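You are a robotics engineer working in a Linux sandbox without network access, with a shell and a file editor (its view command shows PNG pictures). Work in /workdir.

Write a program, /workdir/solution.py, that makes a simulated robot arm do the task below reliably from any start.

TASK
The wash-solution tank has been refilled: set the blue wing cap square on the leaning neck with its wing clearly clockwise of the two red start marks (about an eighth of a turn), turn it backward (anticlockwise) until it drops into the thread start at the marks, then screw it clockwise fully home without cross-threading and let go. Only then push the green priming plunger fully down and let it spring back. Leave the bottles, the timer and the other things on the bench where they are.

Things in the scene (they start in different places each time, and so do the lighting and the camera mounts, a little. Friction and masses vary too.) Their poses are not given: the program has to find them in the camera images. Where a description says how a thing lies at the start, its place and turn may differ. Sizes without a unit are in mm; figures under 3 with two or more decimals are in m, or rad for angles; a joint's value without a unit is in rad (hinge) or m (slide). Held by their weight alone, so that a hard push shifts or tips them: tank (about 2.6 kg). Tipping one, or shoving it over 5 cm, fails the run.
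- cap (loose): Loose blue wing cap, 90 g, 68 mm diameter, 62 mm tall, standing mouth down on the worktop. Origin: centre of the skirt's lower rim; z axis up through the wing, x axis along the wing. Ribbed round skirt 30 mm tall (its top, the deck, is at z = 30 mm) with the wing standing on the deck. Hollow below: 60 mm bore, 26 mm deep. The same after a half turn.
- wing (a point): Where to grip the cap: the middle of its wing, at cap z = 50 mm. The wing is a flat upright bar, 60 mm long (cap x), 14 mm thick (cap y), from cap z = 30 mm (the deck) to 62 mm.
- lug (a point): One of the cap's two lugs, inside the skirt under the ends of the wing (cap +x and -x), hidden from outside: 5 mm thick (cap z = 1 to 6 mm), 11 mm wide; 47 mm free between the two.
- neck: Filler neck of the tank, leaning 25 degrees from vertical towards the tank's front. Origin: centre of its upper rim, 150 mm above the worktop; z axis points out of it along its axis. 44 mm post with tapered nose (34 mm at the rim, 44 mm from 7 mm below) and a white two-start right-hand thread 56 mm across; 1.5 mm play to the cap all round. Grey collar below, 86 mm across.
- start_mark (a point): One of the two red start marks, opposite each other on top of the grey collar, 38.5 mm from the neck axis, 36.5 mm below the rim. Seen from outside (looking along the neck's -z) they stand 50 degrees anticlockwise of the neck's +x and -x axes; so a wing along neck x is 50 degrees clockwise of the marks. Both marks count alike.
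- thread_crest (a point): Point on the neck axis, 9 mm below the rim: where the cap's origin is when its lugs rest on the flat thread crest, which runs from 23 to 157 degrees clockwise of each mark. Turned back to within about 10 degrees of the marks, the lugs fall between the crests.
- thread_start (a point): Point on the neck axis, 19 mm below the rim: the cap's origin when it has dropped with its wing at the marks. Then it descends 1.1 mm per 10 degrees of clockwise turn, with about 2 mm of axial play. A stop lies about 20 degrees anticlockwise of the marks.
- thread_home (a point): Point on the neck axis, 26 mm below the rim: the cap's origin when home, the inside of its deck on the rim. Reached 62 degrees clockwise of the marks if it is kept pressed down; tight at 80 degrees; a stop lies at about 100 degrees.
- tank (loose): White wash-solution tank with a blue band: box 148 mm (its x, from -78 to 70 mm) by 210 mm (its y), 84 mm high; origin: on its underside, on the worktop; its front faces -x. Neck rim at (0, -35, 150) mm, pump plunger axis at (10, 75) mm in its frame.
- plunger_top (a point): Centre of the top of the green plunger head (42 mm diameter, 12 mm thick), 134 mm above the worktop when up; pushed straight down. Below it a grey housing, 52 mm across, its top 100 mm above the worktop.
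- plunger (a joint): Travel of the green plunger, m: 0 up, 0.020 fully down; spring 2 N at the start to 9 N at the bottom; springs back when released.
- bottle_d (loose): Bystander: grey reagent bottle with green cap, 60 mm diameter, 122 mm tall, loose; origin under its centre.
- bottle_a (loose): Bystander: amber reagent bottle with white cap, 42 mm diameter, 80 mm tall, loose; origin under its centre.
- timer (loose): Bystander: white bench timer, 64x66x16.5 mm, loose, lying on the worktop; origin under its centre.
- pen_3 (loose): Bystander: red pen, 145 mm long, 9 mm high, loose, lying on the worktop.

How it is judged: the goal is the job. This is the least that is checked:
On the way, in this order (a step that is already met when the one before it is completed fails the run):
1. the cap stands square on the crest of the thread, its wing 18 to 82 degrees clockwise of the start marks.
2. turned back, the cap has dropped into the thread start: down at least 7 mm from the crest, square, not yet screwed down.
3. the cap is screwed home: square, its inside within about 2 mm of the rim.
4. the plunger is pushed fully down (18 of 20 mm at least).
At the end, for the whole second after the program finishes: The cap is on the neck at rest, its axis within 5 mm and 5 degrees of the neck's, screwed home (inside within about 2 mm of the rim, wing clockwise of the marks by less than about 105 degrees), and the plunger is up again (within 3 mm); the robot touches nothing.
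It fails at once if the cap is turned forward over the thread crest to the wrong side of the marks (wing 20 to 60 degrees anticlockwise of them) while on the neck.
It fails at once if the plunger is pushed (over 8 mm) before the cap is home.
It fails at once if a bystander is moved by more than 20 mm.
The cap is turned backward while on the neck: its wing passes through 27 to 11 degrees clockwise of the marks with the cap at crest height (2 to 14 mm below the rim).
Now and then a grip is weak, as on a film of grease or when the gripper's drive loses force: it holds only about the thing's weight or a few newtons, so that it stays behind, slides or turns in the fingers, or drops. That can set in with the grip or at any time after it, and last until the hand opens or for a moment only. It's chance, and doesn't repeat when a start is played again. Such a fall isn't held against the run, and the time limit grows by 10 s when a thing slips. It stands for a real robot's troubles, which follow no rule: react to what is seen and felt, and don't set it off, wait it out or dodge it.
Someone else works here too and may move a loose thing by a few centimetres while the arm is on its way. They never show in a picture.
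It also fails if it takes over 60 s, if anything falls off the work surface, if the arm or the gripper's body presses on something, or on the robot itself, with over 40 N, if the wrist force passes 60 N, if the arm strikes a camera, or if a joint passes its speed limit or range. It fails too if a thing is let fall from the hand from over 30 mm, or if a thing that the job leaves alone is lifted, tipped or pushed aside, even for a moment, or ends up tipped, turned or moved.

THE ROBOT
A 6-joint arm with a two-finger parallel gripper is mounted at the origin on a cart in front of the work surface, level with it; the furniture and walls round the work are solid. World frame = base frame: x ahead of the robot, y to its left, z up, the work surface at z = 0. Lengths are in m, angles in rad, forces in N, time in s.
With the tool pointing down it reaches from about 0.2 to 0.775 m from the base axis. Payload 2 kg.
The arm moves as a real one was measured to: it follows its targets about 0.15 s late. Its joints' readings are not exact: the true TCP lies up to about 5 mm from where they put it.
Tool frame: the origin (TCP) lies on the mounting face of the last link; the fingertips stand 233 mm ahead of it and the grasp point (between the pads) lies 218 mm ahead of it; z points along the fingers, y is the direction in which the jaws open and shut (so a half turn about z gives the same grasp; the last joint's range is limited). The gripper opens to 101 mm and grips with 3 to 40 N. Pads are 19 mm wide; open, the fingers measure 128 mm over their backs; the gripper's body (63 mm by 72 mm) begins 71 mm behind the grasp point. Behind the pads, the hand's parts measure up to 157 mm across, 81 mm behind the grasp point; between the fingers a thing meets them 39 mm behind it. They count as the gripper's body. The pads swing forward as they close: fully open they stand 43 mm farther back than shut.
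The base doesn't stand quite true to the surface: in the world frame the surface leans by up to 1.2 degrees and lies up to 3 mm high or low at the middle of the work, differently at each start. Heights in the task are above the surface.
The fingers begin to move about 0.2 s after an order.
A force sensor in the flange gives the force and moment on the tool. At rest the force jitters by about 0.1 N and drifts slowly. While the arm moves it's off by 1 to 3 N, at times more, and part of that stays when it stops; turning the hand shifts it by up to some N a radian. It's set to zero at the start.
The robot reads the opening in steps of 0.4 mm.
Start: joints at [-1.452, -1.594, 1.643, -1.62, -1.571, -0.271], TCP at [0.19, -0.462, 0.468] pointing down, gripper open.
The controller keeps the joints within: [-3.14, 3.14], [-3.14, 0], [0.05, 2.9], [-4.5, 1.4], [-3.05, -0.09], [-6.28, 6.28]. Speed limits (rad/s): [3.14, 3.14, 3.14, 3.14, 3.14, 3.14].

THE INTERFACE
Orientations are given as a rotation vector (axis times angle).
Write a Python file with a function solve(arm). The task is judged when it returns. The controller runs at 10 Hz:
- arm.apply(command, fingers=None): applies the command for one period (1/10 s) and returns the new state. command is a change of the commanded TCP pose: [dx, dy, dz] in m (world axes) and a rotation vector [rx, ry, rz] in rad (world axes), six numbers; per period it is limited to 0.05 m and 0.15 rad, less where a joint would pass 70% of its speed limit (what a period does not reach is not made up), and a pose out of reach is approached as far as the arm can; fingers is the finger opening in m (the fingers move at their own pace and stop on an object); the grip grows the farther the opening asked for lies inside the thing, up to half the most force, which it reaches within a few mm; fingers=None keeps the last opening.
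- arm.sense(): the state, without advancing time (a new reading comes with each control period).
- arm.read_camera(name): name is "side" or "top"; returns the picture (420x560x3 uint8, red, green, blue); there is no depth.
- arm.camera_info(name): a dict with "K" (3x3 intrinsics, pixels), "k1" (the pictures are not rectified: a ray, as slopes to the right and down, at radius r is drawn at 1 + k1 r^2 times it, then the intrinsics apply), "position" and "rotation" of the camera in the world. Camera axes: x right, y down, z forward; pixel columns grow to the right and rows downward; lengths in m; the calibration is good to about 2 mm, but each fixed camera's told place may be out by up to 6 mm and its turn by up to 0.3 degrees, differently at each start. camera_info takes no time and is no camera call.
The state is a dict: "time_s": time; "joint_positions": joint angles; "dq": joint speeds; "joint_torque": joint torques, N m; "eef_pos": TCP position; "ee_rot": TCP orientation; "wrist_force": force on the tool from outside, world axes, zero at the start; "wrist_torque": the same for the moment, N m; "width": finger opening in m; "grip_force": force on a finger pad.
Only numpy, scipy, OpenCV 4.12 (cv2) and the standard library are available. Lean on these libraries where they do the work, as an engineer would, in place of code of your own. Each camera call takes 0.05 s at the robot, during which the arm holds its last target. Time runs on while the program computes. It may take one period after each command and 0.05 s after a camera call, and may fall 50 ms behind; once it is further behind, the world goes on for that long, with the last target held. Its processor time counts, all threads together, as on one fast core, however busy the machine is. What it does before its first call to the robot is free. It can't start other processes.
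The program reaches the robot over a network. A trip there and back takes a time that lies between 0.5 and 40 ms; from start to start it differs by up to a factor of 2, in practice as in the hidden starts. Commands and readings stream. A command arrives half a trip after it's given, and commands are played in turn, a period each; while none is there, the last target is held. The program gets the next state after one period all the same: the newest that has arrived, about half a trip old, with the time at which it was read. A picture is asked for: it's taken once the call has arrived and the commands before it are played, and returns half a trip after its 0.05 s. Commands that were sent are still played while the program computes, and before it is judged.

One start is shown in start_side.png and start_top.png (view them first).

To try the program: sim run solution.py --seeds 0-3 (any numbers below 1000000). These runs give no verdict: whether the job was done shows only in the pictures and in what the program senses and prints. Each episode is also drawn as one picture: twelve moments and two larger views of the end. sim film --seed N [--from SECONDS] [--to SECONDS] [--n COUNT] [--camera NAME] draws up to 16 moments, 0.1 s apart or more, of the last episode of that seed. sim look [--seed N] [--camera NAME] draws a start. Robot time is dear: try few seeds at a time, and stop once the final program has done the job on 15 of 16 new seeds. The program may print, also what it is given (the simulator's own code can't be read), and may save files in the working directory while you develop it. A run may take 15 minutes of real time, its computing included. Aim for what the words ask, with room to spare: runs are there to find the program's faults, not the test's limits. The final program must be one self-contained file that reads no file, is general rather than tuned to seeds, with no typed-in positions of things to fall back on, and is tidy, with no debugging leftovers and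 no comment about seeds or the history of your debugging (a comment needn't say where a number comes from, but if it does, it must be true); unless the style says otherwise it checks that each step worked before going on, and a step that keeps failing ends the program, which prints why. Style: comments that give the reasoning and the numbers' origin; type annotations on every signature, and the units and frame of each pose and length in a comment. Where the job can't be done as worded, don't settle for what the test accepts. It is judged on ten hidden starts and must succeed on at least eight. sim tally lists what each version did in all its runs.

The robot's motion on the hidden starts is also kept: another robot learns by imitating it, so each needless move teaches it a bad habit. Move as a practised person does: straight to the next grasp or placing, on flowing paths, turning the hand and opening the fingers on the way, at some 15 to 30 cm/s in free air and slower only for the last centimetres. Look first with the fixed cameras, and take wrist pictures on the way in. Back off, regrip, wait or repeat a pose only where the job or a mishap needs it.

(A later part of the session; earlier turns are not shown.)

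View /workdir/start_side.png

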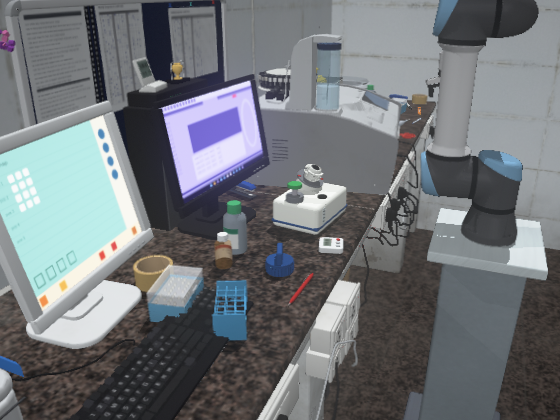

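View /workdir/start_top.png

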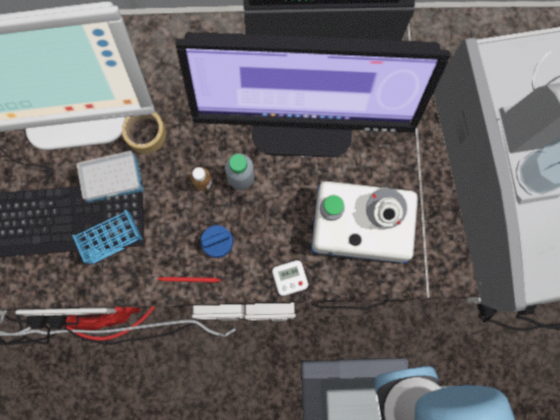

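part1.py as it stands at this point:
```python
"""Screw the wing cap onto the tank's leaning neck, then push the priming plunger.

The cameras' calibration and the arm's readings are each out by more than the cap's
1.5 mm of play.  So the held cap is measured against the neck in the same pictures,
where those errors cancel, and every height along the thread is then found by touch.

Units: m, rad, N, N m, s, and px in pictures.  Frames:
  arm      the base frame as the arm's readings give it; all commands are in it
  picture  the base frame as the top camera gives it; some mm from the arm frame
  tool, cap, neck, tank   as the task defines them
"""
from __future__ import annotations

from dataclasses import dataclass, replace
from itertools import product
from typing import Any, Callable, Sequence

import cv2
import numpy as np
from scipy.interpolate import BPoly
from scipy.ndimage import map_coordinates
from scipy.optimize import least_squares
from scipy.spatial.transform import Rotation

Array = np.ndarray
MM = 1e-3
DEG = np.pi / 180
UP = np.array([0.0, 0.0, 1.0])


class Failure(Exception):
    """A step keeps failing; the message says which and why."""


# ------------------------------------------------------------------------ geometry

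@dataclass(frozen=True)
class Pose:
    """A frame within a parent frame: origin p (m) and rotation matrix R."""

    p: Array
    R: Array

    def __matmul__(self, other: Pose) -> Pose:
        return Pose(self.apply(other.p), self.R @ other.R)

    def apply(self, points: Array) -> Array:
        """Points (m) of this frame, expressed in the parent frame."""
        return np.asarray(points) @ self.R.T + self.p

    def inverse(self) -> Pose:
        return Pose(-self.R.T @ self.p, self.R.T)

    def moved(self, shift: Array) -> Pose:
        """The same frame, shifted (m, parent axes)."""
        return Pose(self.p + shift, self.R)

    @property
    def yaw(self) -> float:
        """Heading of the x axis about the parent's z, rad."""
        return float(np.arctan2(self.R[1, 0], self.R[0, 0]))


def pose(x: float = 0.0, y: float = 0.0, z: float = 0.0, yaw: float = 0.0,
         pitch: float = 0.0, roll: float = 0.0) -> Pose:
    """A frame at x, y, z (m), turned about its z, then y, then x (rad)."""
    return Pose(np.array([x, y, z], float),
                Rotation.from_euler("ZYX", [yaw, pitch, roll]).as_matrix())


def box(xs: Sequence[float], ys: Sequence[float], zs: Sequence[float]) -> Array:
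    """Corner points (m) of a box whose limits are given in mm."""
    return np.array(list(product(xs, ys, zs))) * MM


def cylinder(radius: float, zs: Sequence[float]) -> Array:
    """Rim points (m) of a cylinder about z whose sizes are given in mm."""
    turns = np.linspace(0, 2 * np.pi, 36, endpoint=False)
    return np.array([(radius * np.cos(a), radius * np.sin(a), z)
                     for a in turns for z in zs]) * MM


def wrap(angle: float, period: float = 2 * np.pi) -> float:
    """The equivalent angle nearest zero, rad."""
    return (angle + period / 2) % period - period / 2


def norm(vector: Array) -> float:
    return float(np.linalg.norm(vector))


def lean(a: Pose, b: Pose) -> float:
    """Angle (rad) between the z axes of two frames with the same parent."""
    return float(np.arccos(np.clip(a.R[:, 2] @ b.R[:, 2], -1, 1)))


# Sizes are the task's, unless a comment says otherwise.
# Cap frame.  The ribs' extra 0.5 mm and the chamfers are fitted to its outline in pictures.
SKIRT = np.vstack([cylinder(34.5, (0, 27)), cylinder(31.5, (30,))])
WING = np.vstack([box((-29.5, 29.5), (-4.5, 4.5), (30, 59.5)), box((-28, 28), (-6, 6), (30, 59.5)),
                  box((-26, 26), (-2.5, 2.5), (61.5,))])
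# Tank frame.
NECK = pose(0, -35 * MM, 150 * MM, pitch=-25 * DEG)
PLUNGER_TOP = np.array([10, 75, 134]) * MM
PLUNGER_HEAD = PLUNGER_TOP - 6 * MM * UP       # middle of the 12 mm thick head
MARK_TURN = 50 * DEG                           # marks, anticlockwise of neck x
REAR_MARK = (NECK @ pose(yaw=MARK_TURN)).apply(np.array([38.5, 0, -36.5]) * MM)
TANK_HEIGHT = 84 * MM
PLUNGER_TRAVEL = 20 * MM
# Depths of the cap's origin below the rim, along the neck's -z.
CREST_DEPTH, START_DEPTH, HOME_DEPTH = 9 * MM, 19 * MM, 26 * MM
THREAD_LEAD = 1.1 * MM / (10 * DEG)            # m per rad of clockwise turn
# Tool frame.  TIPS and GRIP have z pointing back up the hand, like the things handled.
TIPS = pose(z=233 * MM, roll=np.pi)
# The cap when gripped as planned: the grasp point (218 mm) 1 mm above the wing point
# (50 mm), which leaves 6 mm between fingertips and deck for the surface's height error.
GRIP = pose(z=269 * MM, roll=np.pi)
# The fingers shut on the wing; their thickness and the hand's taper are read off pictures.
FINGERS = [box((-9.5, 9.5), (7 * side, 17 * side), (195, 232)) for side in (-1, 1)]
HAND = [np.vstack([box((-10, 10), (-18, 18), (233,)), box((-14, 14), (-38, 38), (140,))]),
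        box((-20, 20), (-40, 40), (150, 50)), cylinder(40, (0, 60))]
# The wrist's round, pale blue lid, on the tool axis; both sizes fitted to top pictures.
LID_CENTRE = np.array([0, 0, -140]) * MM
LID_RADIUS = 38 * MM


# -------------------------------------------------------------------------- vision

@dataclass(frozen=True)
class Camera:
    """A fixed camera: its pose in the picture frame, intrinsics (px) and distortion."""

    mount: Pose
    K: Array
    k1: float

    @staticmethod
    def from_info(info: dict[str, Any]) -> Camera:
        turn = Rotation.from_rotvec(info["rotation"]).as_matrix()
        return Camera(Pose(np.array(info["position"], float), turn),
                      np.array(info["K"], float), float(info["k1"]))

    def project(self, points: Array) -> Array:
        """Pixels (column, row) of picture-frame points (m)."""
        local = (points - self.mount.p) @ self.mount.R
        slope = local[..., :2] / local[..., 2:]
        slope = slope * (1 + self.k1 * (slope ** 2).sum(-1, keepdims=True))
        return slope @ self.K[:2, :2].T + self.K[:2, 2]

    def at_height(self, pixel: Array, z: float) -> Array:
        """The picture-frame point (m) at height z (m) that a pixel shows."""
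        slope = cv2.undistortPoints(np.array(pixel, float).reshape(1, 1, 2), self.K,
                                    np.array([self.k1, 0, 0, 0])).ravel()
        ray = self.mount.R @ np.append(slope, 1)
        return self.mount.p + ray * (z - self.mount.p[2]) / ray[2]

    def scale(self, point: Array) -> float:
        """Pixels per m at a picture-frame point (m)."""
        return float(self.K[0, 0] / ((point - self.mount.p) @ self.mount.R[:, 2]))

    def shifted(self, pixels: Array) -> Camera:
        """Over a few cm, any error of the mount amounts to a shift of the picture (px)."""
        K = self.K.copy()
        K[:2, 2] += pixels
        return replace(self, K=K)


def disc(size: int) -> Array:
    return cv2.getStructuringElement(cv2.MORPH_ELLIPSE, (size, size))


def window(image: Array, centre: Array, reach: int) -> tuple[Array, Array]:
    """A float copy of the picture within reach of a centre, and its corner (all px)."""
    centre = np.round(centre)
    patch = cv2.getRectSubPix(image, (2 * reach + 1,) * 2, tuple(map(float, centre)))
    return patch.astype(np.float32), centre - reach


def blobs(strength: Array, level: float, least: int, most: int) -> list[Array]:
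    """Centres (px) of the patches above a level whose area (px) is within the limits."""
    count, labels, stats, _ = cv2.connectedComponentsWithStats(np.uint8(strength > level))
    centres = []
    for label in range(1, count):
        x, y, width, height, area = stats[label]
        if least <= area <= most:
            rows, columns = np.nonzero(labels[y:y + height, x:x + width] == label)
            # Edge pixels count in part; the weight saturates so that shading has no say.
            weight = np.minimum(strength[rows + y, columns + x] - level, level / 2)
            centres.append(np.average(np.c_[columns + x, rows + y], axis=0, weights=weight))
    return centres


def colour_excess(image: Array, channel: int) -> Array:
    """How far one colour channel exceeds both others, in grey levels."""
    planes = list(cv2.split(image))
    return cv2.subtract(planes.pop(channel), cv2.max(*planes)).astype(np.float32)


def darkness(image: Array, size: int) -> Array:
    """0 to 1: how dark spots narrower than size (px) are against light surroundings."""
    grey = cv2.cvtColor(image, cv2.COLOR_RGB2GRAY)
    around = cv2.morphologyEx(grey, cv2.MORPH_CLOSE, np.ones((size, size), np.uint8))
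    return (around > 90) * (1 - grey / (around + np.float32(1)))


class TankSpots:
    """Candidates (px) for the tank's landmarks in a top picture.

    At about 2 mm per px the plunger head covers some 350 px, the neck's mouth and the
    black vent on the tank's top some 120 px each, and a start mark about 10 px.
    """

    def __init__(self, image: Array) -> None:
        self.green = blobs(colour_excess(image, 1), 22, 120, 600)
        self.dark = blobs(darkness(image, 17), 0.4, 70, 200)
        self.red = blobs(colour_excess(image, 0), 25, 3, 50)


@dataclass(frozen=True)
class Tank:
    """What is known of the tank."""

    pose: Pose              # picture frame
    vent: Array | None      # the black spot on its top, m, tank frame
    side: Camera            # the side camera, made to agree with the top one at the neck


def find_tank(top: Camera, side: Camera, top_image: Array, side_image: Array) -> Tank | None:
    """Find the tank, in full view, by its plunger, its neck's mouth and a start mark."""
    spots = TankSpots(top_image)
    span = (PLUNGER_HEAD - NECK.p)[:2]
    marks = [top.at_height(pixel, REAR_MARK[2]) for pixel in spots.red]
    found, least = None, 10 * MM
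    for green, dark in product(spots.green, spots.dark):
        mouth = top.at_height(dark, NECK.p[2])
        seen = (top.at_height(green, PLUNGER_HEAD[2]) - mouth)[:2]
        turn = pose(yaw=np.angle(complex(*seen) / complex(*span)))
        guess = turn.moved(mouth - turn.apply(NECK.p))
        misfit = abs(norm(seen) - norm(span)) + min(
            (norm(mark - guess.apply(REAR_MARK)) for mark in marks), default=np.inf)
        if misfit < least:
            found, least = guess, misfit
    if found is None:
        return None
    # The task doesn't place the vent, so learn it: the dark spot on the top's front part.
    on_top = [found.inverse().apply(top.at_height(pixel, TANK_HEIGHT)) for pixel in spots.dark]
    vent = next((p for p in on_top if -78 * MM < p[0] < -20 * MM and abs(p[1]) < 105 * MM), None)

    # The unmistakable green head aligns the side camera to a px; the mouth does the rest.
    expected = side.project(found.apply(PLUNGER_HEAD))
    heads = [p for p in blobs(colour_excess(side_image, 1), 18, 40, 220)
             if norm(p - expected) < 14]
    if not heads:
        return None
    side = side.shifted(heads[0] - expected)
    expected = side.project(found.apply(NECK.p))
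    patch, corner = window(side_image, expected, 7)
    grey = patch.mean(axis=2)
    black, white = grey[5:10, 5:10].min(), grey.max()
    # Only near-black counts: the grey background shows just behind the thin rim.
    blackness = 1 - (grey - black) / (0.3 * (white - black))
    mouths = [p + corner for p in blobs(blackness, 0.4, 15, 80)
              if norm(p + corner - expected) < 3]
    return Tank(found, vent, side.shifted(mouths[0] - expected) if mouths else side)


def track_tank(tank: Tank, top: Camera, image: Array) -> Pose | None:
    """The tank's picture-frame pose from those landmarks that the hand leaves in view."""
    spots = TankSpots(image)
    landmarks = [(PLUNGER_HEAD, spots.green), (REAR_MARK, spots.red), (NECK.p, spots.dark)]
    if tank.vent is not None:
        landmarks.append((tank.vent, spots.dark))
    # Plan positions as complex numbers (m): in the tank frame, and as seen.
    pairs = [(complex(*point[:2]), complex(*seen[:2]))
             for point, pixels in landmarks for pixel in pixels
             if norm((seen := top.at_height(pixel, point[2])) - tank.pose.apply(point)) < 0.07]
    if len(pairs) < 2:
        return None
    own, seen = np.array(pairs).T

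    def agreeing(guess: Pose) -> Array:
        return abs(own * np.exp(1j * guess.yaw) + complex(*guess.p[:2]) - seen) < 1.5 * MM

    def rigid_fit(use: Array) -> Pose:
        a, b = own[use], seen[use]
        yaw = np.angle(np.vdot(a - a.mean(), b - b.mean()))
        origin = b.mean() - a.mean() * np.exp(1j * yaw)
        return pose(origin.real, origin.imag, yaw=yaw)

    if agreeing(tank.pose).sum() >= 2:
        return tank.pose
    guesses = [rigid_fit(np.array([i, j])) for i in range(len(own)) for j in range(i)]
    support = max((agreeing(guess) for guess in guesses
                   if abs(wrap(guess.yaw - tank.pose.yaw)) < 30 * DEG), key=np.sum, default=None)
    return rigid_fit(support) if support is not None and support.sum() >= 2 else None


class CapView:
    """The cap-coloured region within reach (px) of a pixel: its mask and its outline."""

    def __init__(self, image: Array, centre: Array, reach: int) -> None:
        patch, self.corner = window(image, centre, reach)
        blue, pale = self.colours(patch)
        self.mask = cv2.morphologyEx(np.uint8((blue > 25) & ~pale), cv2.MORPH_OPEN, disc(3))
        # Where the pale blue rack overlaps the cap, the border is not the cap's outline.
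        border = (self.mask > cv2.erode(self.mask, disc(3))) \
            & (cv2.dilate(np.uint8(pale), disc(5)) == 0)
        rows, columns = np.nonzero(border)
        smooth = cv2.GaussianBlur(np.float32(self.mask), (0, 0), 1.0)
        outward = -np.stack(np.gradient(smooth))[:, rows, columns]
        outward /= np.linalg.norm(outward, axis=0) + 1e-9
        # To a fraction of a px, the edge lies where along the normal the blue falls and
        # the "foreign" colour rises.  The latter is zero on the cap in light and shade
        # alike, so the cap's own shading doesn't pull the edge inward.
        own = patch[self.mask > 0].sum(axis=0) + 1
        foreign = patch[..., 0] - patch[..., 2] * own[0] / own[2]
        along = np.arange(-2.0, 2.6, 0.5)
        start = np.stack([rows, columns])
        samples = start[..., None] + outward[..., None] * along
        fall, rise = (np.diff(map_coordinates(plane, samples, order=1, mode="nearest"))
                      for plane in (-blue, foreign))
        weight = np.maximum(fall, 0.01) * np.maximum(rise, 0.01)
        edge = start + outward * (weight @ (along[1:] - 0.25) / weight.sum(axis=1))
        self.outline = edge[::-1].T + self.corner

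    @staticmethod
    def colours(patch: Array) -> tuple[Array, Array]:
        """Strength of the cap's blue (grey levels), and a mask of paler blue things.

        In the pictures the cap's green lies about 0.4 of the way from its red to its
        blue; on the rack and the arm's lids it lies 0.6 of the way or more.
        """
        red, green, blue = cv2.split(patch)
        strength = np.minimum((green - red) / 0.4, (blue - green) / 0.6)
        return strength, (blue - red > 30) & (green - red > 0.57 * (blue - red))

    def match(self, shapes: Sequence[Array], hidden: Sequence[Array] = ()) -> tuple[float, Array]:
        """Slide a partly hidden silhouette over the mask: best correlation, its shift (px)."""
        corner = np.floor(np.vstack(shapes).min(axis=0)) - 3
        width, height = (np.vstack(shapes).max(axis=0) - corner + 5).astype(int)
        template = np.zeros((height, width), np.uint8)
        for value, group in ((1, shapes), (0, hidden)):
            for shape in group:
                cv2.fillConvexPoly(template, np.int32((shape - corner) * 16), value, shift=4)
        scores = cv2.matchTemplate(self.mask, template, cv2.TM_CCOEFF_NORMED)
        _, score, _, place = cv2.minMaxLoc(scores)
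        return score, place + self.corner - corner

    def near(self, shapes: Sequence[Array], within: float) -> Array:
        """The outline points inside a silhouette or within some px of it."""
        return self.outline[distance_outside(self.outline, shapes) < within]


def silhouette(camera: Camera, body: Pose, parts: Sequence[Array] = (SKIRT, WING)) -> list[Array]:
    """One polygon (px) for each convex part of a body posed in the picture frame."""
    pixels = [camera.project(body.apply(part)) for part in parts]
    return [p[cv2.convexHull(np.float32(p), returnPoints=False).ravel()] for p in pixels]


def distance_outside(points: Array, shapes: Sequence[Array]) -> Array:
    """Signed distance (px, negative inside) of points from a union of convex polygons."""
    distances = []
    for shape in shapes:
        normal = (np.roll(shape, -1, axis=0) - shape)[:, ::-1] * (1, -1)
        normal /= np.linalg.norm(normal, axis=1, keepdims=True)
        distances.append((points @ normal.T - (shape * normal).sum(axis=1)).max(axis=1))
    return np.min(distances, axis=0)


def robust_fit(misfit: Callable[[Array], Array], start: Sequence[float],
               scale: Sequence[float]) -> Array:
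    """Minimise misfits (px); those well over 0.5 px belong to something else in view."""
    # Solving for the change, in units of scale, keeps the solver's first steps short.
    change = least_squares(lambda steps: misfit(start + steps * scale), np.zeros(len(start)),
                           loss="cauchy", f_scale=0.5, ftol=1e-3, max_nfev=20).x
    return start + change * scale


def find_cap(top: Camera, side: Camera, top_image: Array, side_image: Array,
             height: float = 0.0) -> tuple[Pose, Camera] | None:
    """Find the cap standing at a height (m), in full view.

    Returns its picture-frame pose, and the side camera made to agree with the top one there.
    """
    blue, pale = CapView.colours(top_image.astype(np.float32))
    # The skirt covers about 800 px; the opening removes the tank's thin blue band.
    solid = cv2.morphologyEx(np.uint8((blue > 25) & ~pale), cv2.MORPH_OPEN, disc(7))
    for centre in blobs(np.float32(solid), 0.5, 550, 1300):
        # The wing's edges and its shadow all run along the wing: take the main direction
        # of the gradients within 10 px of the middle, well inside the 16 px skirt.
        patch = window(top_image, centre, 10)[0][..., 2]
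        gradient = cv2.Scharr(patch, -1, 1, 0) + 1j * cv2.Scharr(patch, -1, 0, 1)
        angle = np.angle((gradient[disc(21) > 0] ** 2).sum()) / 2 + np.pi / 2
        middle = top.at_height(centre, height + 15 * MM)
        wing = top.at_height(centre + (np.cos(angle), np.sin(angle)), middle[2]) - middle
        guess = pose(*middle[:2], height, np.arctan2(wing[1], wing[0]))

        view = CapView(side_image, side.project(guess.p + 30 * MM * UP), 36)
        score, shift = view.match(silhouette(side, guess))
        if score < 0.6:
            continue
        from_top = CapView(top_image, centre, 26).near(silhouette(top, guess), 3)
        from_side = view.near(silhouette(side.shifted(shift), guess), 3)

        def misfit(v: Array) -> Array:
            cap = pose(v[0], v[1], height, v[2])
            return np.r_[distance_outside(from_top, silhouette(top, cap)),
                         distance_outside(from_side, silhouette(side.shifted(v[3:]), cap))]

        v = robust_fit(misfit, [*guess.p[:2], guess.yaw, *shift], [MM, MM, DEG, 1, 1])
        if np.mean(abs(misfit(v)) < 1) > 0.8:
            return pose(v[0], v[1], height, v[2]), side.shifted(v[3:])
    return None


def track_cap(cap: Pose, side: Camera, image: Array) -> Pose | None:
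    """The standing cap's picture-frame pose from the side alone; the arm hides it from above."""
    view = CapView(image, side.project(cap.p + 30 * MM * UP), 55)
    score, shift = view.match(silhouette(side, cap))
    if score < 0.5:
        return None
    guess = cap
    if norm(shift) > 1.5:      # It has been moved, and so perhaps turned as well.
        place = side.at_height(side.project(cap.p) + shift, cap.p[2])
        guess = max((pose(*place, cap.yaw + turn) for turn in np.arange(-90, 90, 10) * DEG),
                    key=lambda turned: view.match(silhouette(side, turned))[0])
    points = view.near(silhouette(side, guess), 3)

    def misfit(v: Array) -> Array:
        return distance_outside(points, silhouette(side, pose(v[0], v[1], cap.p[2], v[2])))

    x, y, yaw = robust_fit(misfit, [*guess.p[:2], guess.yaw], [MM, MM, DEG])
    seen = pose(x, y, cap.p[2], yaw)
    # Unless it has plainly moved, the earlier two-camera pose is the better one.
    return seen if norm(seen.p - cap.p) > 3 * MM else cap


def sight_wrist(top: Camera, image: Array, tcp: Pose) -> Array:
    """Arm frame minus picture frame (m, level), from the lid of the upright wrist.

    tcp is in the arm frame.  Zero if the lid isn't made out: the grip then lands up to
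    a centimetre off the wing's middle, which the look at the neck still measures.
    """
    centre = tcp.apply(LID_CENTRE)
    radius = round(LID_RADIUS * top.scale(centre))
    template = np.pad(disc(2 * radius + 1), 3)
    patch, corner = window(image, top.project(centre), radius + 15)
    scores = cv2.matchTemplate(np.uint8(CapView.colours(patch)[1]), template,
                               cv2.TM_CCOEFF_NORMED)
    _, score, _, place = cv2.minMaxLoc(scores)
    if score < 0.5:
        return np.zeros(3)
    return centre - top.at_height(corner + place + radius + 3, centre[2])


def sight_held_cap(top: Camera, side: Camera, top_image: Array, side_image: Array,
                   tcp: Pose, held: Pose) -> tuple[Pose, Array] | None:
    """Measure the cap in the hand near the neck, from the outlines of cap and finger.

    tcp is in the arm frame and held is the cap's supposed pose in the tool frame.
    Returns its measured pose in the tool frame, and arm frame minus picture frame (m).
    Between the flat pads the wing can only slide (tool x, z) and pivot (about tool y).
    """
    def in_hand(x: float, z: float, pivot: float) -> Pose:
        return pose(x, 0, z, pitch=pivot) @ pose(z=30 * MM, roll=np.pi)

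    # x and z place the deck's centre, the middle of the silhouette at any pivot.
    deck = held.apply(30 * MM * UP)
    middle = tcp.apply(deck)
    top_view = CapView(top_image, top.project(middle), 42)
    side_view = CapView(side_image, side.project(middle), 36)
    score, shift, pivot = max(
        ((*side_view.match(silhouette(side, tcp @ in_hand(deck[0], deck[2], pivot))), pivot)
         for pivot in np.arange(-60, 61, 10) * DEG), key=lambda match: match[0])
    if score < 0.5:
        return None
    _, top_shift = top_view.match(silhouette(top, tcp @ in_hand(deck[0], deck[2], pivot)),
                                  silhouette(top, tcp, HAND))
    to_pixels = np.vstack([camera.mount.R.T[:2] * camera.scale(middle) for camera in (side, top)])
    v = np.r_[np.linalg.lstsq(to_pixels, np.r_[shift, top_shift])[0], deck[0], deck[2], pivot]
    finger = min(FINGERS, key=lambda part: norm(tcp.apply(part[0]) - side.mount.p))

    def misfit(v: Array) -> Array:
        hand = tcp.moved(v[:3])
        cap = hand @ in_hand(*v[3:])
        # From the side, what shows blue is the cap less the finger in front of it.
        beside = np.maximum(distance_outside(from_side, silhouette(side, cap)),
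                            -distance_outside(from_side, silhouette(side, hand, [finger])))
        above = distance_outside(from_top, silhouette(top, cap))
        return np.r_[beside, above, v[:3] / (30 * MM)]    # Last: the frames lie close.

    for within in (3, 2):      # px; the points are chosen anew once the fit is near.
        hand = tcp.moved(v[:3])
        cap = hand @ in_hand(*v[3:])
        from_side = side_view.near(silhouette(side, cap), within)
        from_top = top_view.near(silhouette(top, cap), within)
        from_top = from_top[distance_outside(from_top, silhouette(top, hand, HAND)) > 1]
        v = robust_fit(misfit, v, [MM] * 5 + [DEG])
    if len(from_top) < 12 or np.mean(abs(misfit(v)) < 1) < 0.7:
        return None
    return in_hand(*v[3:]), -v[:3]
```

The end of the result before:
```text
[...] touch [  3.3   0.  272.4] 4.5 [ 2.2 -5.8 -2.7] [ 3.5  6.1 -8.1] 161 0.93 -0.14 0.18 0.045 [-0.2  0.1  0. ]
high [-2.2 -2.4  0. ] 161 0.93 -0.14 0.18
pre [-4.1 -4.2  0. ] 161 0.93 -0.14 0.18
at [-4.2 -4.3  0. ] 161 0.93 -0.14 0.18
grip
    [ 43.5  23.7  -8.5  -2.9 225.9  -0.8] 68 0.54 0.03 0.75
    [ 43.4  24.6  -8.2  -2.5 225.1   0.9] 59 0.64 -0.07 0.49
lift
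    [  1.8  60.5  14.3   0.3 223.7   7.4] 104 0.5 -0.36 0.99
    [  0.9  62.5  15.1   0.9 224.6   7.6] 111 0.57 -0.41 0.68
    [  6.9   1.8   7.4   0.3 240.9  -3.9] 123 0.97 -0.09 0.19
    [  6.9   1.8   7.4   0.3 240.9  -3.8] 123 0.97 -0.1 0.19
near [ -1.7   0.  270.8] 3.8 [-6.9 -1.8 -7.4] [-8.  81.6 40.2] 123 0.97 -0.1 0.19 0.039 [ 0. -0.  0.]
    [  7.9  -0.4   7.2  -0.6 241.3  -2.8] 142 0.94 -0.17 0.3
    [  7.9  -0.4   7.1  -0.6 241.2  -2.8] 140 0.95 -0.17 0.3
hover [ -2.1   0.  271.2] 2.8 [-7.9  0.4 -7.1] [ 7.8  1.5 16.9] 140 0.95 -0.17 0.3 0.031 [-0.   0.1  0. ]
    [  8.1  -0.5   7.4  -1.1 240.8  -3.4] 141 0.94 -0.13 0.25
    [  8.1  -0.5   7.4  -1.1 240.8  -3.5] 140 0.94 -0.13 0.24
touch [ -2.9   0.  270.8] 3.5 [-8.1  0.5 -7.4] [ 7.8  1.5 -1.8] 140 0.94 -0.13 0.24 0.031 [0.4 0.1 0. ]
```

```bash
cd /workdir; python3 - <<'E'
s=open('part1.py').read()
def rep(a,b):
    global s
    assert a in s,a
    s=s.replace(a,b)
rep('''    side: Camera            # the side camera, made to agree with the top one at the neck
''','''    side: Camera            # the side camera, made to agree with the top one at the neck
    head_side: Camera       # the same, made to agree at the plunger's head


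def sight_head(side: Camera, image: Array, head: Array) -> Array | None:
    """Pixel of the plunger's head in a side picture, near a picture-frame point (m)."""
    expected = side.project(head)
    # 20 px is some 55 mm: enough for the mounts' errors or a nudged tank.
    heads = [p for p in blobs(colour_excess(image, 1), 18, 40, 220) if norm(p - expected) < 20]
    return min(heads, key=lambda p: norm(p - expected), default=None)
''')
a=s.index("    expected = side.project(found.apply(PLUNGER_HEAD))");b=s.index("    expected = side.project(found.apply(NECK.p))")
s=s[:a]+'''    head = sight_head(side, side_image, found.apply(PLUNGER_HEAD))
    if head is None:
        return None
    side = side.shifted(head - side.project(found.apply(PLUNGER_HEAD)))
'''+s[b:]
rep("if mouths else side)","if mouths else side, side)")
rep('''    x, y, yaw = robust_fit(misfit, [*guess.p[:2], guess.yaw], [MM, MM, DEG])
    seen = pose(x, y, cap.p[2], yaw)
''','''    v = robust_fit(misfit, [*guess.p[:2], guess.yaw], [MM, MM, DEG])
    if np.mean(abs(misfit(v)) < 1) < 0.7:
        return None
    seen = pose(v[0], v[1], cap.p[2], v[2])
''')
open('part1.py','w').write(s)
E
cat > part2.py <<'E'


# -------------------------------------------------------------------------- motion

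PERIOD = 0.1                # s
CRUISE = 0.28               # m/s in free air
ACCELERATION = 0.6          # m/s^2, along the path and in bends
TURN_RATE = 1.1             # rad/s; with the base's swing on top it stays under the joint limits
OPENING = 44 * MM           # 15 mm clear on each side of the wing
FIRM_GRIP = 10.0            # N; a sound grip on the wing reads about 17 N


class Robot:
    """The arm, commanded in absolute poses.  All poses and points are in the arm frame."""

    def __init__(self, arm: Any) -> None:
        self.arm = arm
        self.state = arm.sense()
        self.target = self.tcp      # the commanded TCP pose
        self.speed = 0.0            # m/s with which the last glide ended

    @property
    def tcp(self) -> Pose:
        return Pose(np.array(self.state["eef_pos"]),
                    Rotation.from_rotvec(self.state["ee_rot"]).as_matrix())

    @property
    def force(self) -> Array:
        return np.array(self.state["wrist_force"])

    @property
    def moment(self) -> Array:
        return np.array(self.state["wrist_torque"])

    def empty_handed(self) -> bool:
        """Whether the fingers have shut well past the wing's 14 mm."""
        return self.state["width"] < 9 * MM

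    def grips_firmly(self) -> bool:
        """Whether the pads lie flat on the 14 mm wing with their proper force."""
        return 11 * MM < self.state["width"] < 16 * MM and self.state["grip_force"] > FIRM_GRIP

    def picture(self, name: str) -> Array:
        image = self.arm.read_camera(name)
        self.state = self.arm.sense()
        return image

    def step(self, target: Pose, fingers: float | None = None) -> None:
        """Command a TCP pose, and perhaps a finger opening (m), for one period."""
        turn = Rotation.from_matrix(target.R @ self.target.R.T).as_rotvec()
        self.state = self.arm.apply(np.r_[target.p - self.target.p, turn], fingers)
        self.target, self.speed = target, 0.0

    def settle(self) -> None:
        """In free air, let the arm catch up with its target."""
        for _ in range(8):
            if norm(self.tcp.p - self.target.p) < 0.5 * MM:
                return
            self.step(self.target)
        self.target = self.tcp      # The controller has cut a command short.

    def glide(self, frame: Pose, bends: Sequence[Array], goal: Pose, speed: float = CRUISE,
              end_speed: float = 0.0, turning: tuple[float, float] = (0.0, 1.0),
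              fingers: tuple[float, float] | None = None,
              until: Callable[[], bool] | None = None) -> bool:
        """Move a frame fixed in the tool to a goal, along the Bezier curve that bends (m) shape.

        Speeds are in m/s.  turning is the share of the way over which the hand turns, and
        fingers is a share of the way with the opening (m) to order there.
        Returns False if until() cut the move short.
        """
        start = self.target @ frame
        curve = BPoly(np.array([start.p, *bends, goal.p])[:, None], [0, 1])
        knots = np.linspace(0, 1, 200)
        chords = np.diff(curve(knots), axis=0)
        lengths = np.linalg.norm(chords, axis=1) + 1e-7
        covered = np.r_[0, np.cumsum(lengths)]
        share = covered / covered[-1]
        turn = Rotation.from_matrix(goal.R @ start.R.T).as_rotvec()
        turned = np.sin(np.interp(share, turning, (0, np.pi / 2))) ** 2

        # The fastest pace within the limits on speed, turning, cornering and acceleration.
        curvature = np.linalg.norm(np.gradient(chords / lengths[:, None], axis=0), axis=1) / lengths
        limit = np.minimum(np.sqrt(ACCELERATION / (curvature + 1e-9)),
                           TURN_RATE * lengths / (norm(turn) * np.diff(turned) + 1e-12))
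        limit = np.r_[self.speed, np.minimum(limit[1:], speed), end_speed]
        pace = np.sqrt((limit ** 2 + 2 * ACCELERATION * abs(covered[:, None] - covered)).min(1))
        times = np.r_[0, np.cumsum(2 * lengths / (pace[1:] + pace[:-1]))]

        for time in np.linspace(0, times[-1], int(times[-1] / PERIOD) + 2)[1:]:
            spin = Rotation.from_rotvec(turn * np.interp(time, times, turned)).as_matrix()
            here = Pose(curve(np.interp(time, times, knots)), spin @ start.R)
            due = fingers is not None and np.interp(time, times, share) >= fingers[0]
            self.step(here @ frame.inverse(), fingers[1] if due else None)
            if until is not None and until():
                return False
        self.speed = end_speed
        return True

    def grip(self) -> bool:
        """Shut the fingers on the wing; returns whether they hold it firmly."""
        rest = self.force
        for _ in range(14):         # 0.2 s of delay, 0.4 s of travel, then the force builds up.
            # The pads swing forward as they shut: give way should they reach the deck.
            back = -self.target.R[:, 2]
            pressed = (self.force - rest) @ back > 8
            self.step(self.target.moved(back * MM * pressed), 0.0)
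            if self.grips_firmly() or self.empty_handed():
                break
        return self.grips_firmly()

    def release(self, opening: float) -> None:
        """Order an opening (m) and wait until the pads are 3 mm clear of the wing."""
        for _ in range(10):
            self.step(self.target, opening)
            if self.state["width"] > 20 * MM and self.state["grip_force"] < 1:
                return
        raise Failure("the fingers don't open")


class Thread:
    """Guides the held cap along the neck by feel.

    depth is that of the cap's origin below the rim (m); turn is the wing's angle
    clockwise of the start marks (rad).  The arm measures about 20 N/mm along the axis
    and 3 N/mm across it, and answers 1.5 periods late, so the gains below take up about
    a third of a force error per period.
    """

    AXIAL_GAIN = 0.018 * MM     # m per N and period
    LATERAL_GAIN = 0.1 * MM     # m per N and period
    TOUCH = 2.5                 # N; clear of the sensor's error in slow moves
    PRESS = 3.5                 # N; keeps the lugs down, too little to pivot the cap
    TIGHT = 0.2                 # N m; under the 17 N x 19 mm that would prise the pads apart

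    def __init__(self, robot: Robot, neck: Pose, held: Pose) -> None:
        """Begin at rest and out of contact, which gives the force sensor's zero."""
        self.robot = robot
        self.rest_force, self.rest_moment = robot.force, robot.moment
        self.adopt(neck, held)

    def adopt(self, neck: Pose, held: Pose) -> None:
        """Take new poses of the neck (arm frame) and cap (tool frame), without moving."""
        self.neck, self.held = neck, held
        cap = neck.inverse() @ self.robot.target @ held
        self.depth, self.turn = -cap.p[2], MARK_TURN - cap.yaw
        self.aside = cap.p[:2]      # m, neck x and y

    def cap_at(self, depth: float, turn: float) -> Pose:
        """Arm-frame pose of the cap, square on the neck."""
        return self.neck @ pose(*self.aside, -depth, MARK_TURN - turn)

    @property
    def reached(self) -> float:
        """The depth (m) that the arm has actually reached."""
        return -(self.neck.inverse() @ self.robot.tcp @ self.held).p[2]

    def feel(self) -> tuple[float, Array, float]:
        """The neck's push on the cap (N), its side force (N, neck x, y) and twist (N m)."""
        force = (self.robot.force - self.rest_force) @ self.neck.R
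        moment = (self.robot.moment - self.rest_moment) @ self.neck.R
        lever = self.robot.tcp.R @ self.held.p @ self.neck.R
        # Turning the hand shifts the side force's reading by several N.  Its moment over
        # the hand's 0.27 m lever gives it to about 1 N.
        moment -= np.cross(lever, force[2] * UP)
        side = np.array([moment[1], -moment[0]]) / lever[2]
        return force[2], side, moment[2] - np.cross(lever, np.append(side, 0))[2]

    def advance(self, down: float, turn: float = 0.0) -> None:
        """One period: go down (m) and turn clockwise (rad), yielding to side forces over 1 N."""
        side = self.feel()[1]
        excess = np.clip(norm(side) - 1.0, 0, 5)
        self.aside = self.aside + self.LATERAL_GAIN * excess * side / (norm(side) + 1e-9)
        self.depth += down
        self.turn += turn
        self.robot.step(self.cap_at(self.depth, self.turn) @ self.held.inverse())

    def keep_pressed(self) -> float:
        """The step down (m) that brings the push towards PRESS."""
        return self.AXIAL_GAIN * (self.PRESS - self.feel()[0])

    def enter(self, turn: float) -> None:
        """Bring the cap onto the axis, 3 mm above the rim, and arrive still moving."""
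        self.aside, self.depth, self.turn = np.zeros(2), -3 * MM, turn
        self.robot.glide(self.held, [self.cap_at(-16 * MM, turn).p], self.cap_at(self.depth, turn),
                         speed=0.08, end_speed=0.025, turning=(0.0, 0.8))

    def lower(self, depth: float) -> bool:
        """Lower the cap until it bears on something; returns whether that is at this depth."""
        blocked = 0
        # A cap that slides up between the pads meets the fingertips within 16 mm.
        while self.depth < depth + 16 * MM and blocked < 12:
            if self.feel()[0] < self.TOUCH:
                # 25 mm/s, easing to 5 mm/s for the last 2 mm, where the touch may come.
                self.advance(np.clip(0.4 * (depth - MM - self.depth), 0.5 * MM, 2.5 * MM))
                continue
            self.depth = min(self.depth, self.reached + 0.2 * MM)   # Drop the command's lead.
            if self.reached > depth - 2.5 * MM:
                return self.reached < depth + 2.5 * MM
            blocked += 1            # Probably the tapered nose: let it guide the cap in.
            self.advance(self.keep_pressed())
        return False

    def turn_back(self) -> None:
        """Turn anticlockwise to the marks at 40 degrees/s, the lugs riding on the crest."""
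        lowest = self.depth + MM
        while self.turn > 0.1 * DEG:
            self.advance(min(self.keep_pressed(), lowest - self.depth), -min(4 * DEG, self.turn))

    def screw(self) -> bool:
        """Follow the thread clockwise; returns whether the cap came tight where it should."""
        # Tight comes at 80 degrees and the stop at 100; slow down ahead of the first.
        while self.turn < 94 * DEG and self.robot.grips_firmly():
            push, _, twist = self.feel()
            if twist > self.TIGHT:
                return self.turn > 68 * DEG
            turn = np.clip(0.3 * (80 * DEG - self.turn), 1.5 * DEG, 4.5 * DEG)
            # From 62 degrees on, the deck sits on the rim and only the play is taken up.
            lead = THREAD_LEAD * np.clip(62 * DEG - self.turn, 0, turn)
            self.advance(lead + self.keep_pressed(), turn)
        return False


# ------------------------------------------------------------------------- the job

SET_TURN = 47 * DEG         # about an eighth of a turn, mid-way along the allowed 18 to 82
HOVER = 28 * MM             # cap over the rim for the look: clear even of a nudged tank
ATTEMPTS = 4
# Fingertips over the cart (arm frame), from where the arm hides none of the bench.
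LOOKOUT = np.array([0.30, -0.04, 0.26])


class Job:
    """The steps of the job, and what is known of the scene between them."""

    def __init__(self, arm: Any) -> None:
        self.robot = Robot(arm)
        self.top = Camera.from_info(arm.camera_info("top"))
        side = Camera.from_info(arm.camera_info("side"))
        for _ in range(ATTEMPTS):
            pictures = self.robot.picture("top"), self.robot.picture("side")
            tank, cap = find_tank(self.top, side, *pictures), find_cap(self.top, side, *pictures)
            if tank and cap:
                break
        else:
            raise Failure(f"the {'cap' if tank else 'tank'} isn't in the pictures")
        self.tank = tank
        self.cap, self.cap_side = cap   # where it last stood (picture frame); camera for there
        self.grasp = self.cap           # where it was last gripped, arm frame
        self.held = GRIP                # the cap in the tool frame
        self.offset = np.zeros(3)       # arm frame minus picture frame, m

    @property
    def neck(self) -> Pose:
        """The neck in the arm frame."""
        return (self.tank.pose @ NECK).moved(self.offset)

    def run(self) -> None:
        for _ in range(ATTEMPTS):
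            thread = self.start_thread() if self.pick_up() and self.carry() else None
            if thread:
                self.screw_home(thread)
                self.prime()
                return
            self.recover()
        raise Failure(f"the cap didn't reach the thread start in {ATTEMPTS} attempts")

    def plan_grasp(self) -> Pose:
        """Arm-frame pose of the cap, in the half turn that leaves least to turn at the neck."""
        yaw = self.tank.pose.yaw + wrap(self.cap.yaw - self.tank.pose.yaw, np.pi)
        return pose(*(self.cap.p + self.offset), yaw)

    def pick_up(self) -> bool:
        """Grip the wing from above; returns whether the grip is firm."""
        robot = self.robot
        self.grasp = self.plan_grasp()
        above = self.grasp.moved(45 * MM * UP)      # fingertips 2 cm over the wing
        # Stay at the present height until over the cap, clear of everything on the way.
        start = (robot.target @ GRIP).p
        over = np.append(above.p[:2], max(start[2], above.p[2]))
        robot.glide(GRIP, [over, over], above, end_speed=0.05, turning=(0.0, 0.85),
                    fingers=(0.0 if robot.empty_handed() else 0.5, OPENING))

        # A last look: someone may have moved the cap while the arm was on its way.
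        cap = track_cap(self.cap, self.cap_side, robot.picture("side"))
        if cap is None:
            print("The cap is no longer where it was.")
            return False
        self.offset = sight_wrist(self.top, robot.picture("top"), robot.tcp)
        moved = norm(cap.p - self.cap.p) > 8 * MM
        self.cap = cap
        self.grasp = pose(*(cap.p + self.offset), above.yaw + wrap(cap.yaw - above.yaw, np.pi))
        bends = [self.grasp.p + 45 * MM * UP] * 3 if moved else [self.grasp.p + 25 * MM * UP]
        rest = robot.force[2]
        clear = robot.glide(GRIP, bends, self.grasp, speed=0.08, turning=(0.0, 0.6),
                            until=lambda: robot.force[2] - rest > 8)
        if clear and robot.grip():
            return True
        print("No firm grip on the wing.")
        return False

    def hover_pose(self) -> Pose:
        """Arm-frame pose of the cap over the neck, turned as it is to be set on."""
        return self.neck @ pose(z=HOVER, yaw=MARK_TURN - SET_TURN)

    def look_at_neck(self) -> bool:
        """Measure the tank and the held cap anew; returns whether the cap was made out."""
        top_image, side_image = self.robot.picture("top"), self.robot.picture("side")
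        self.tank = replace(self.tank,
                            pose=track_tank(self.tank, self.top, top_image) or self.tank.pose)
        seen = sight_held_cap(self.top, self.tank.side, top_image, side_image,
                              self.robot.tcp, self.held)
        if seen:
            self.held, self.offset = seen
        return seen is not None

    def carry(self) -> bool:
        """Bring the cap over the neck; returns whether it arrived sitting well in the hand."""
        robot = self.robot
        self.held = GRIP
        # Rise first, so that the skirt is over the 134 mm plunger before it nears the tank.
        bends = [np.append(self.grasp.p[:2], z) for z in (0.15, 0.22)]
        bends.append(self.hover_pose().apply(30 * MM * UP))
        for _ in range(3):
            goal, supposed = self.hover_pose(), self.held
            if not robot.glide(self.held, bends, goal, turning=(0.1, 0.95),
                               until=robot.empty_handed):
                print("The cap slipped out of the fingers.")
                return False
            robot.settle()
            if not (self.look_at_neck() and robot.grips_firmly() and self.sits_well()):
                break
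            # After a large correction (tank moved, cap pivoted) measure again.
            if norm(self.hover_pose().p - goal.p) < 18 * MM and lean(self.held, supposed) < 7 * DEG:
                return True
            bends = []
        print("The cap doesn't sit well in the fingers.")
        return False

    def sits_well(self) -> bool:
        """Whether the pads still cover enough of the wing, squarely enough, to drive the cap."""
        x, _, z = self.held.inverse().apply(TIPS.p)
        return abs(x) < 20 * MM and z < 50 * MM and lean(self.held, GRIP) < 15 * DEG

    def arrives(self, thread: Thread, depth: float) -> bool:
        """Lower the cap; returns whether it then rests square at this depth (m)."""
        if thread.lower(depth):
            return True
        # It may have arrived all the same and slid in the fingers: the cameras can tell.
        return self.seen_at(thread, depth)

    def seen_at(self, thread: Thread, depth: float) -> bool:
        """Whether the cameras show the held cap square on the neck at this depth (m)."""
        if not self.look_at_neck():
            return False
        thread.adopt(self.neck, self.held)
        return (abs(thread.reached - depth) < 2.5 * MM and norm(thread.aside) < 4 * MM
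                and lean(self.robot.tcp @ self.held, self.neck) < 6 * DEG)

    def start_thread(self) -> Thread | None:
        """Set the cap on the crest and turn it back until it drops into the thread start."""
        for _ in range(2):
            thread = Thread(self.robot, self.neck, self.held)
            thread.enter(SET_TURN)
            if self.arrives(thread, CREST_DEPTH):
                thread.turn_back()
                if self.arrives(thread, START_DEPTH):
                    return thread
                print("The cap didn't drop into the thread start.")
            else:
                print("The cap didn't settle on the thread's crest.")
            # Lift it off straight, and turn only once it is clear of the thread.
            self.robot.glide(self.held, [], self.hover_pose(), speed=0.06, turning=(0.5, 1.0))
            self.robot.settle()
            if not (self.look_at_neck() and self.robot.grips_firmly() and self.sits_well()):
                break
        return None

    def screw_home(self, thread: Thread) -> None:
        """Screw the cap tight and let go."""
        for _ in range(ATTEMPTS):
            tight = thread.screw()
            home = self.seen_at(thread, HOME_DEPTH)
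            self.robot.release(30 * MM)
            if tight and home:
                return
            # The thread now holds the cap, so a weak grip can be renewed on the spot.
            print("The cap isn't tight yet; gripping it afresh.")
            self.robot.grip()
        raise Failure("the cap won't screw home")

    def prime(self) -> None:
        """Push the plunger to its stop with the shut fingertips, and let it spring back."""
        robot, tank = self.robot, self.tank
        head = tank.pose.apply(PLUNGER_HEAD)
        tips = robot.target @ TIPS
        top = pose(*(tank.pose.apply(PLUNGER_TOP) + self.offset), tips.yaw)
        # Leave along the neck's axis until the tips are past the wing, then arc over.
        clear = tips.apply(60 * MM * UP)
        robot.glide(TIPS, [clear, clear, np.append(top.p[:2], clear[2])], top.moved(22 * MM * UP),
                    end_speed=0.05, turning=(0.15, 0.9), fingers=(0.2, 0.0))

        pixel = sight_head(tank.head_side, robot.picture("side"), head)
        if pixel is None:
            raise Failure("the plunger isn't where it was")
        if norm(pixel - tank.head_side.project(head)) > 1.5:    # px; the tank has been moved.
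            top = top.moved(tank.head_side.at_height(pixel, head[2]) - head)

        rest = robot.force[2]

        def at_stop() -> bool:
            return robot.force[2] - rest > 14       # N: the spring's 9 and the sensor's error

        # Briskly to 4 mm short of the stop, then at 5 mm/s, for the stop is hard.
        robot.glide(TIPS, [top.p + 12 * MM * UP] * 2, top.moved((4 * MM - PLUNGER_TRAVEL) * UP),
                    speed=0.05, until=at_stop)
        for _ in range(24):
            if at_stop():
                break
            robot.step(robot.target.moved(-0.5 * MM * UP))
        pushed = at_stop() and top.p[2] - (robot.tcp @ TIPS).p[2] > PLUNGER_TRAVEL - 6 * MM
        robot.glide(TIPS, [], top.moved(25 * MM * UP), speed=0.1)
        if not pushed:
            raise Failure("the plunger didn't go down to its stop")
        robot.settle()
        after = sight_head(tank.head_side, robot.picture("side"), head)
        if after is None or abs(after[1] - pixel[1]) > 1.5:     # px, about 4 mm
            raise Failure("the plunger didn't spring back")

    def put_back(self) -> None:
        """Stand the badly held cap where it came from, to grip it afresh."""
        robot = self.robot
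        # 30 mm of room for a cap that hangs low or askew; from there, down by feel.
        bends = [np.append(self.grasp.p[:2], z) for z in (0.24, 0.18)]
        bends.insert(0, (robot.target @ GRIP).apply(40 * MM * UP))
        if not robot.glide(GRIP, bends, self.grasp.moved(30 * MM * UP), turning=(0.05, 0.8),
                           until=robot.empty_handed):
            return
        robot.settle()
        rest = robot.force[2]
        robot.glide(GRIP, [], self.grasp, speed=0.015, until=lambda: robot.force[2] - rest > 6)

    def recover(self) -> None:
        """Get the hand free and find where the cap stands now."""
        robot = self.robot
        if not robot.empty_handed() and norm((robot.target @ GRIP).p - self.grasp.p) > 0.08:
            self.put_back()
        robot.release(OPENING)
        hand = robot.target @ GRIP
        if hand.p[2] < self.cap.p[2] + 45 * MM:
            robot.glide(GRIP, [], pose(*hand.p[:2], self.cap.p[2] + 45 * MM, hand.yaw))
        robot.settle()
        cap = track_cap(self.cap, self.cap_side, robot.picture("side"))
        if cap:
            self.cap = cap
            return
        tips = robot.target @ TIPS
        robot.glide(TIPS, [np.append(tips.p[:2], LOOKOUT[2])], pose(*LOOKOUT, tips.yaw))
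        robot.settle()
        pictures = robot.picture("top"), robot.picture("side")
        found = find_cap(self.top, self.cap_side, *pictures)
        if not found:
            raise Failure("the cap isn't standing anywhere in view")
        self.cap, self.cap_side = found


def solve(arm: Any) -> None:
    """Do the job, or print why it had to stop."""
    try:
        Job(arm).run()
        print("The cap is screwed home and the pump is primed.")
    except Failure as failure:
        print(f"Stopped: {failure}.")
E
cat > wrap.py <<'E'

import pickle as _pk, sys as _sys, traceback as _tb, os as _os
_solve=solve
np.set_printoptions(precision=1,suppress=True,linewidth=200)
class _A:
    def __init__(s,a):s.a=a;s.L={'st':[],'im':[],'th':[],'info':{n:a.camera_info(n) for n in('top','side')}}
    def sense(s):return s.a.sense()
    def camera_info(s,n):return s.a.camera_info(n)
    def apply(s,c,f=None):
        r=s.a.apply(c,f);s.L['st'].append((c,f,r,_sys._getframe(2).f_code.co_name,_sys._getframe(3).f_code.co_name));return r
    def read_camera(s,n):
        i=s.a.read_camera(n);s.L['im'].append((n,i,s.a.sense(),_sys._getframe(2).f_code.co_name));return i
def solve(arm):
    A=_A(arm);adv=Thread.advance;lk=Job.look_at_neck;lo=Thread.lower;sc=Thread.screw
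    def a2(s,*k):
        adv(s,*k);A.L['th'].append((s.robot.state['time_s'],_sys._getframe(1).f_code.co_name,s.depth,s.reached,s.turn,s.aside,*s.feel(),s.robot.state['width'],s.robot.state['grip_force']))
    def l2(s):
        t=s.tank.pose.p;r=lk(s);c=s.neck.inverse()@s.robot.tcp@s.held
        print('look %.1f'%s.robot.state['time_s'],r,'held',s.held.p[[0,2]]/MM,'piv %.1f'%(np.arcsin(s.held.R[0,2])/DEG),'off',s.offset/MM,'cap',c.p/MM,c.R[:2,2]/DEG,'dtank %.1f'%(norm(t-s.tank.pose.p)/MM));return r
    def lo2(s,d):
        r=lo(s,d);print('lower',r,'%.1f'%(s.reached/MM),s.aside/MM,end='; ');return r
    def sc2(s):
        r=sc(s);print('screw',r,'%.1f deg %.1f'%(s.turn/DEG,s.reached/MM),s.aside/MM);return r
    Thread.advance=a2;Job.look_at_neck=l2;Thread.lower=lo2;Thread.screw=sc2
    try:_solve(A)
    except Exception:print(_tb.format_exc())
    Thread.advance=adv;Job.look_at_neck=lk;Thread.lower=lo;Thread.screw=sc
    f='data/r_%d_%d.pkl'%(A.L['info']['top']['position'][0]*1e7,A.sense()['time_s']*100);print(f)
    _pk.dump(A.L,open(f,'wb'))
E
cat > th.py <<'E'
import pickle,sys,numpy as np
np.set_printoptions(precision=1,suppress=True,linewidth=200)
L=pickle.load(open(sys.argv[1],'rb'))
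if len(sys.argv)==2:
  for t,n,d,r,tu,a,p,s,tw,w,g in L['th']:print('%.1f %-9s d%.2f r%.2f t%.0f'%(t,n,d*1e3,r*1e3,tu*57.3),a*1e3,'F%.1f'%p,s,'tw%.3f w%.1f g%.1f'%(tw,w*1e3,g))
else:
  for c,f,s,a,b in L['st']:
    if float(sys.argv[2])<=s['time_s']<=float(sys.argv[3]):print('%.2f'%s['time_s'],a,b,'v%.0f r%.2f'%(np.linalg.norm(c[:3])*1e4,np.linalg.norm(c[3:])*10),s['eef_pos']*1e3,s['wrist_force'],'w%.1f g%.1f'%(s['width']*1e3,s['grip_force']))
E
cat part1.py part2.py > solution.py; cat solution.py wrap.py > dev.py; sim run dev.py --seeds 0-2
```

```text
seed 0: ran (25.57 s)
  peaks (forces smoothed over 0.04 s; joint_speed as a share of its limit): {'wrist_N': 21.74, 'joint_speed': 0.4}
  printed:
    look 8.2 True held [ -7.9 267.4] piv 4.8 off [-6.1  2.4 -3. ] cap [-4.8 -4.  31.3] [4.8 0.2] dtank 0.0
    lower True 7.3 [-0. -0.]; lower False 8.8 [-1.3 -0.5]; look 12.2 True held [ -6.2 267.3] piv 6.5 off [-4.8  1.8 -2.6] cap [-1.8  0.9 -7.8] [1.2 1.4] dtank 0.0
    The cap didn't drop into the thread start.
    look 13.8 True held [ -8.  267.2] piv 5.0 off [-6.   2.  -3.2] cap [-0.7  0.  27.8] [-1.5 -0.1] dtank 0.0
    lower True 6.8 [0. 0.]; lower True 17.4 [-0.1 -1. ]; screw True 84.7 deg 24.8 [0.2 1.7]
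    look 19.5 True held [ -9.3 266.7] piv 4.3 off [-6.5  2.9 -3. ] cap [ -0.7   1.3 -24.9] [-0.6  0.4] dtank 0.0
    The cap is screwed home and the pump is primed.
    data/r_2921266_2426.pkl
seed 1: ran (20.1 s)
  peaks (forces smoothed over 0.04 s; joint_speed as a share of its limit): {'wrist_N': 18.0, 'joint_speed': 0.51}
  printed:
    look 8.2 True held [ -3.3 270. ] piv 3.1 off [ 2.6 -5.2 -2.8] cap [-0.5 -2.4 28.6] [3.2 0.2] dtank 0.0
    lower True 6.9 [0. 0.]; lower True 18.0 [-1.3 -0.6]; screw True 83.2 deg 25.6 [-1.3 -0. ]
    look 13.9 True held [ -6.1 270.2] piv 5.1 off [ 1.6 -5.4 -3.4] cap [ -2.5   1.4 -26. ] [ 1.6 -1. ] dtank 0.0
    The cap is screwed home and the pump is primed.
    data/r_3145948_1879.pkl
seed 2: ran (21.54 s)
  peaks (forces smoothed over 0.04 s; joint_speed as a share of its limit): {'wrist_N': 21.87, 'joint_speed': 0.44}; upsets: ['cap was moved 19 mm at 3.8 s']
  printed:
    look 8.8 True held [ -7. 269.] piv 3.5 off [-7.8  0.8 -7.1] cap [-0.3 -5.4 32.6] [3.5 0.2] dtank 0.0
    lower True 6.7 [0. 0.]; lower True 19.3 [-0.6 -0.6]; screw True 83.2 deg 26.3 [-0.3  0.7]
    look 15.6 True held [ -9.7 268.5] piv 7.6 off [-7.7  0.8 -7.1] cap [ -2.7   2.1 -26. ] [ 3.4 -2.2] dtank 0.0
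    The cap is screwed home and the pump is primed.
    data/r_2726702_2023.pkl
seed 0 drawn, picture: /workdir/pics/film_18_0.png
seed 1 drawn, picture: /workdir/pics/film_18_1.png
seed 2 drawn, picture: /workdir/pics/film_18_2.png
3 run
```

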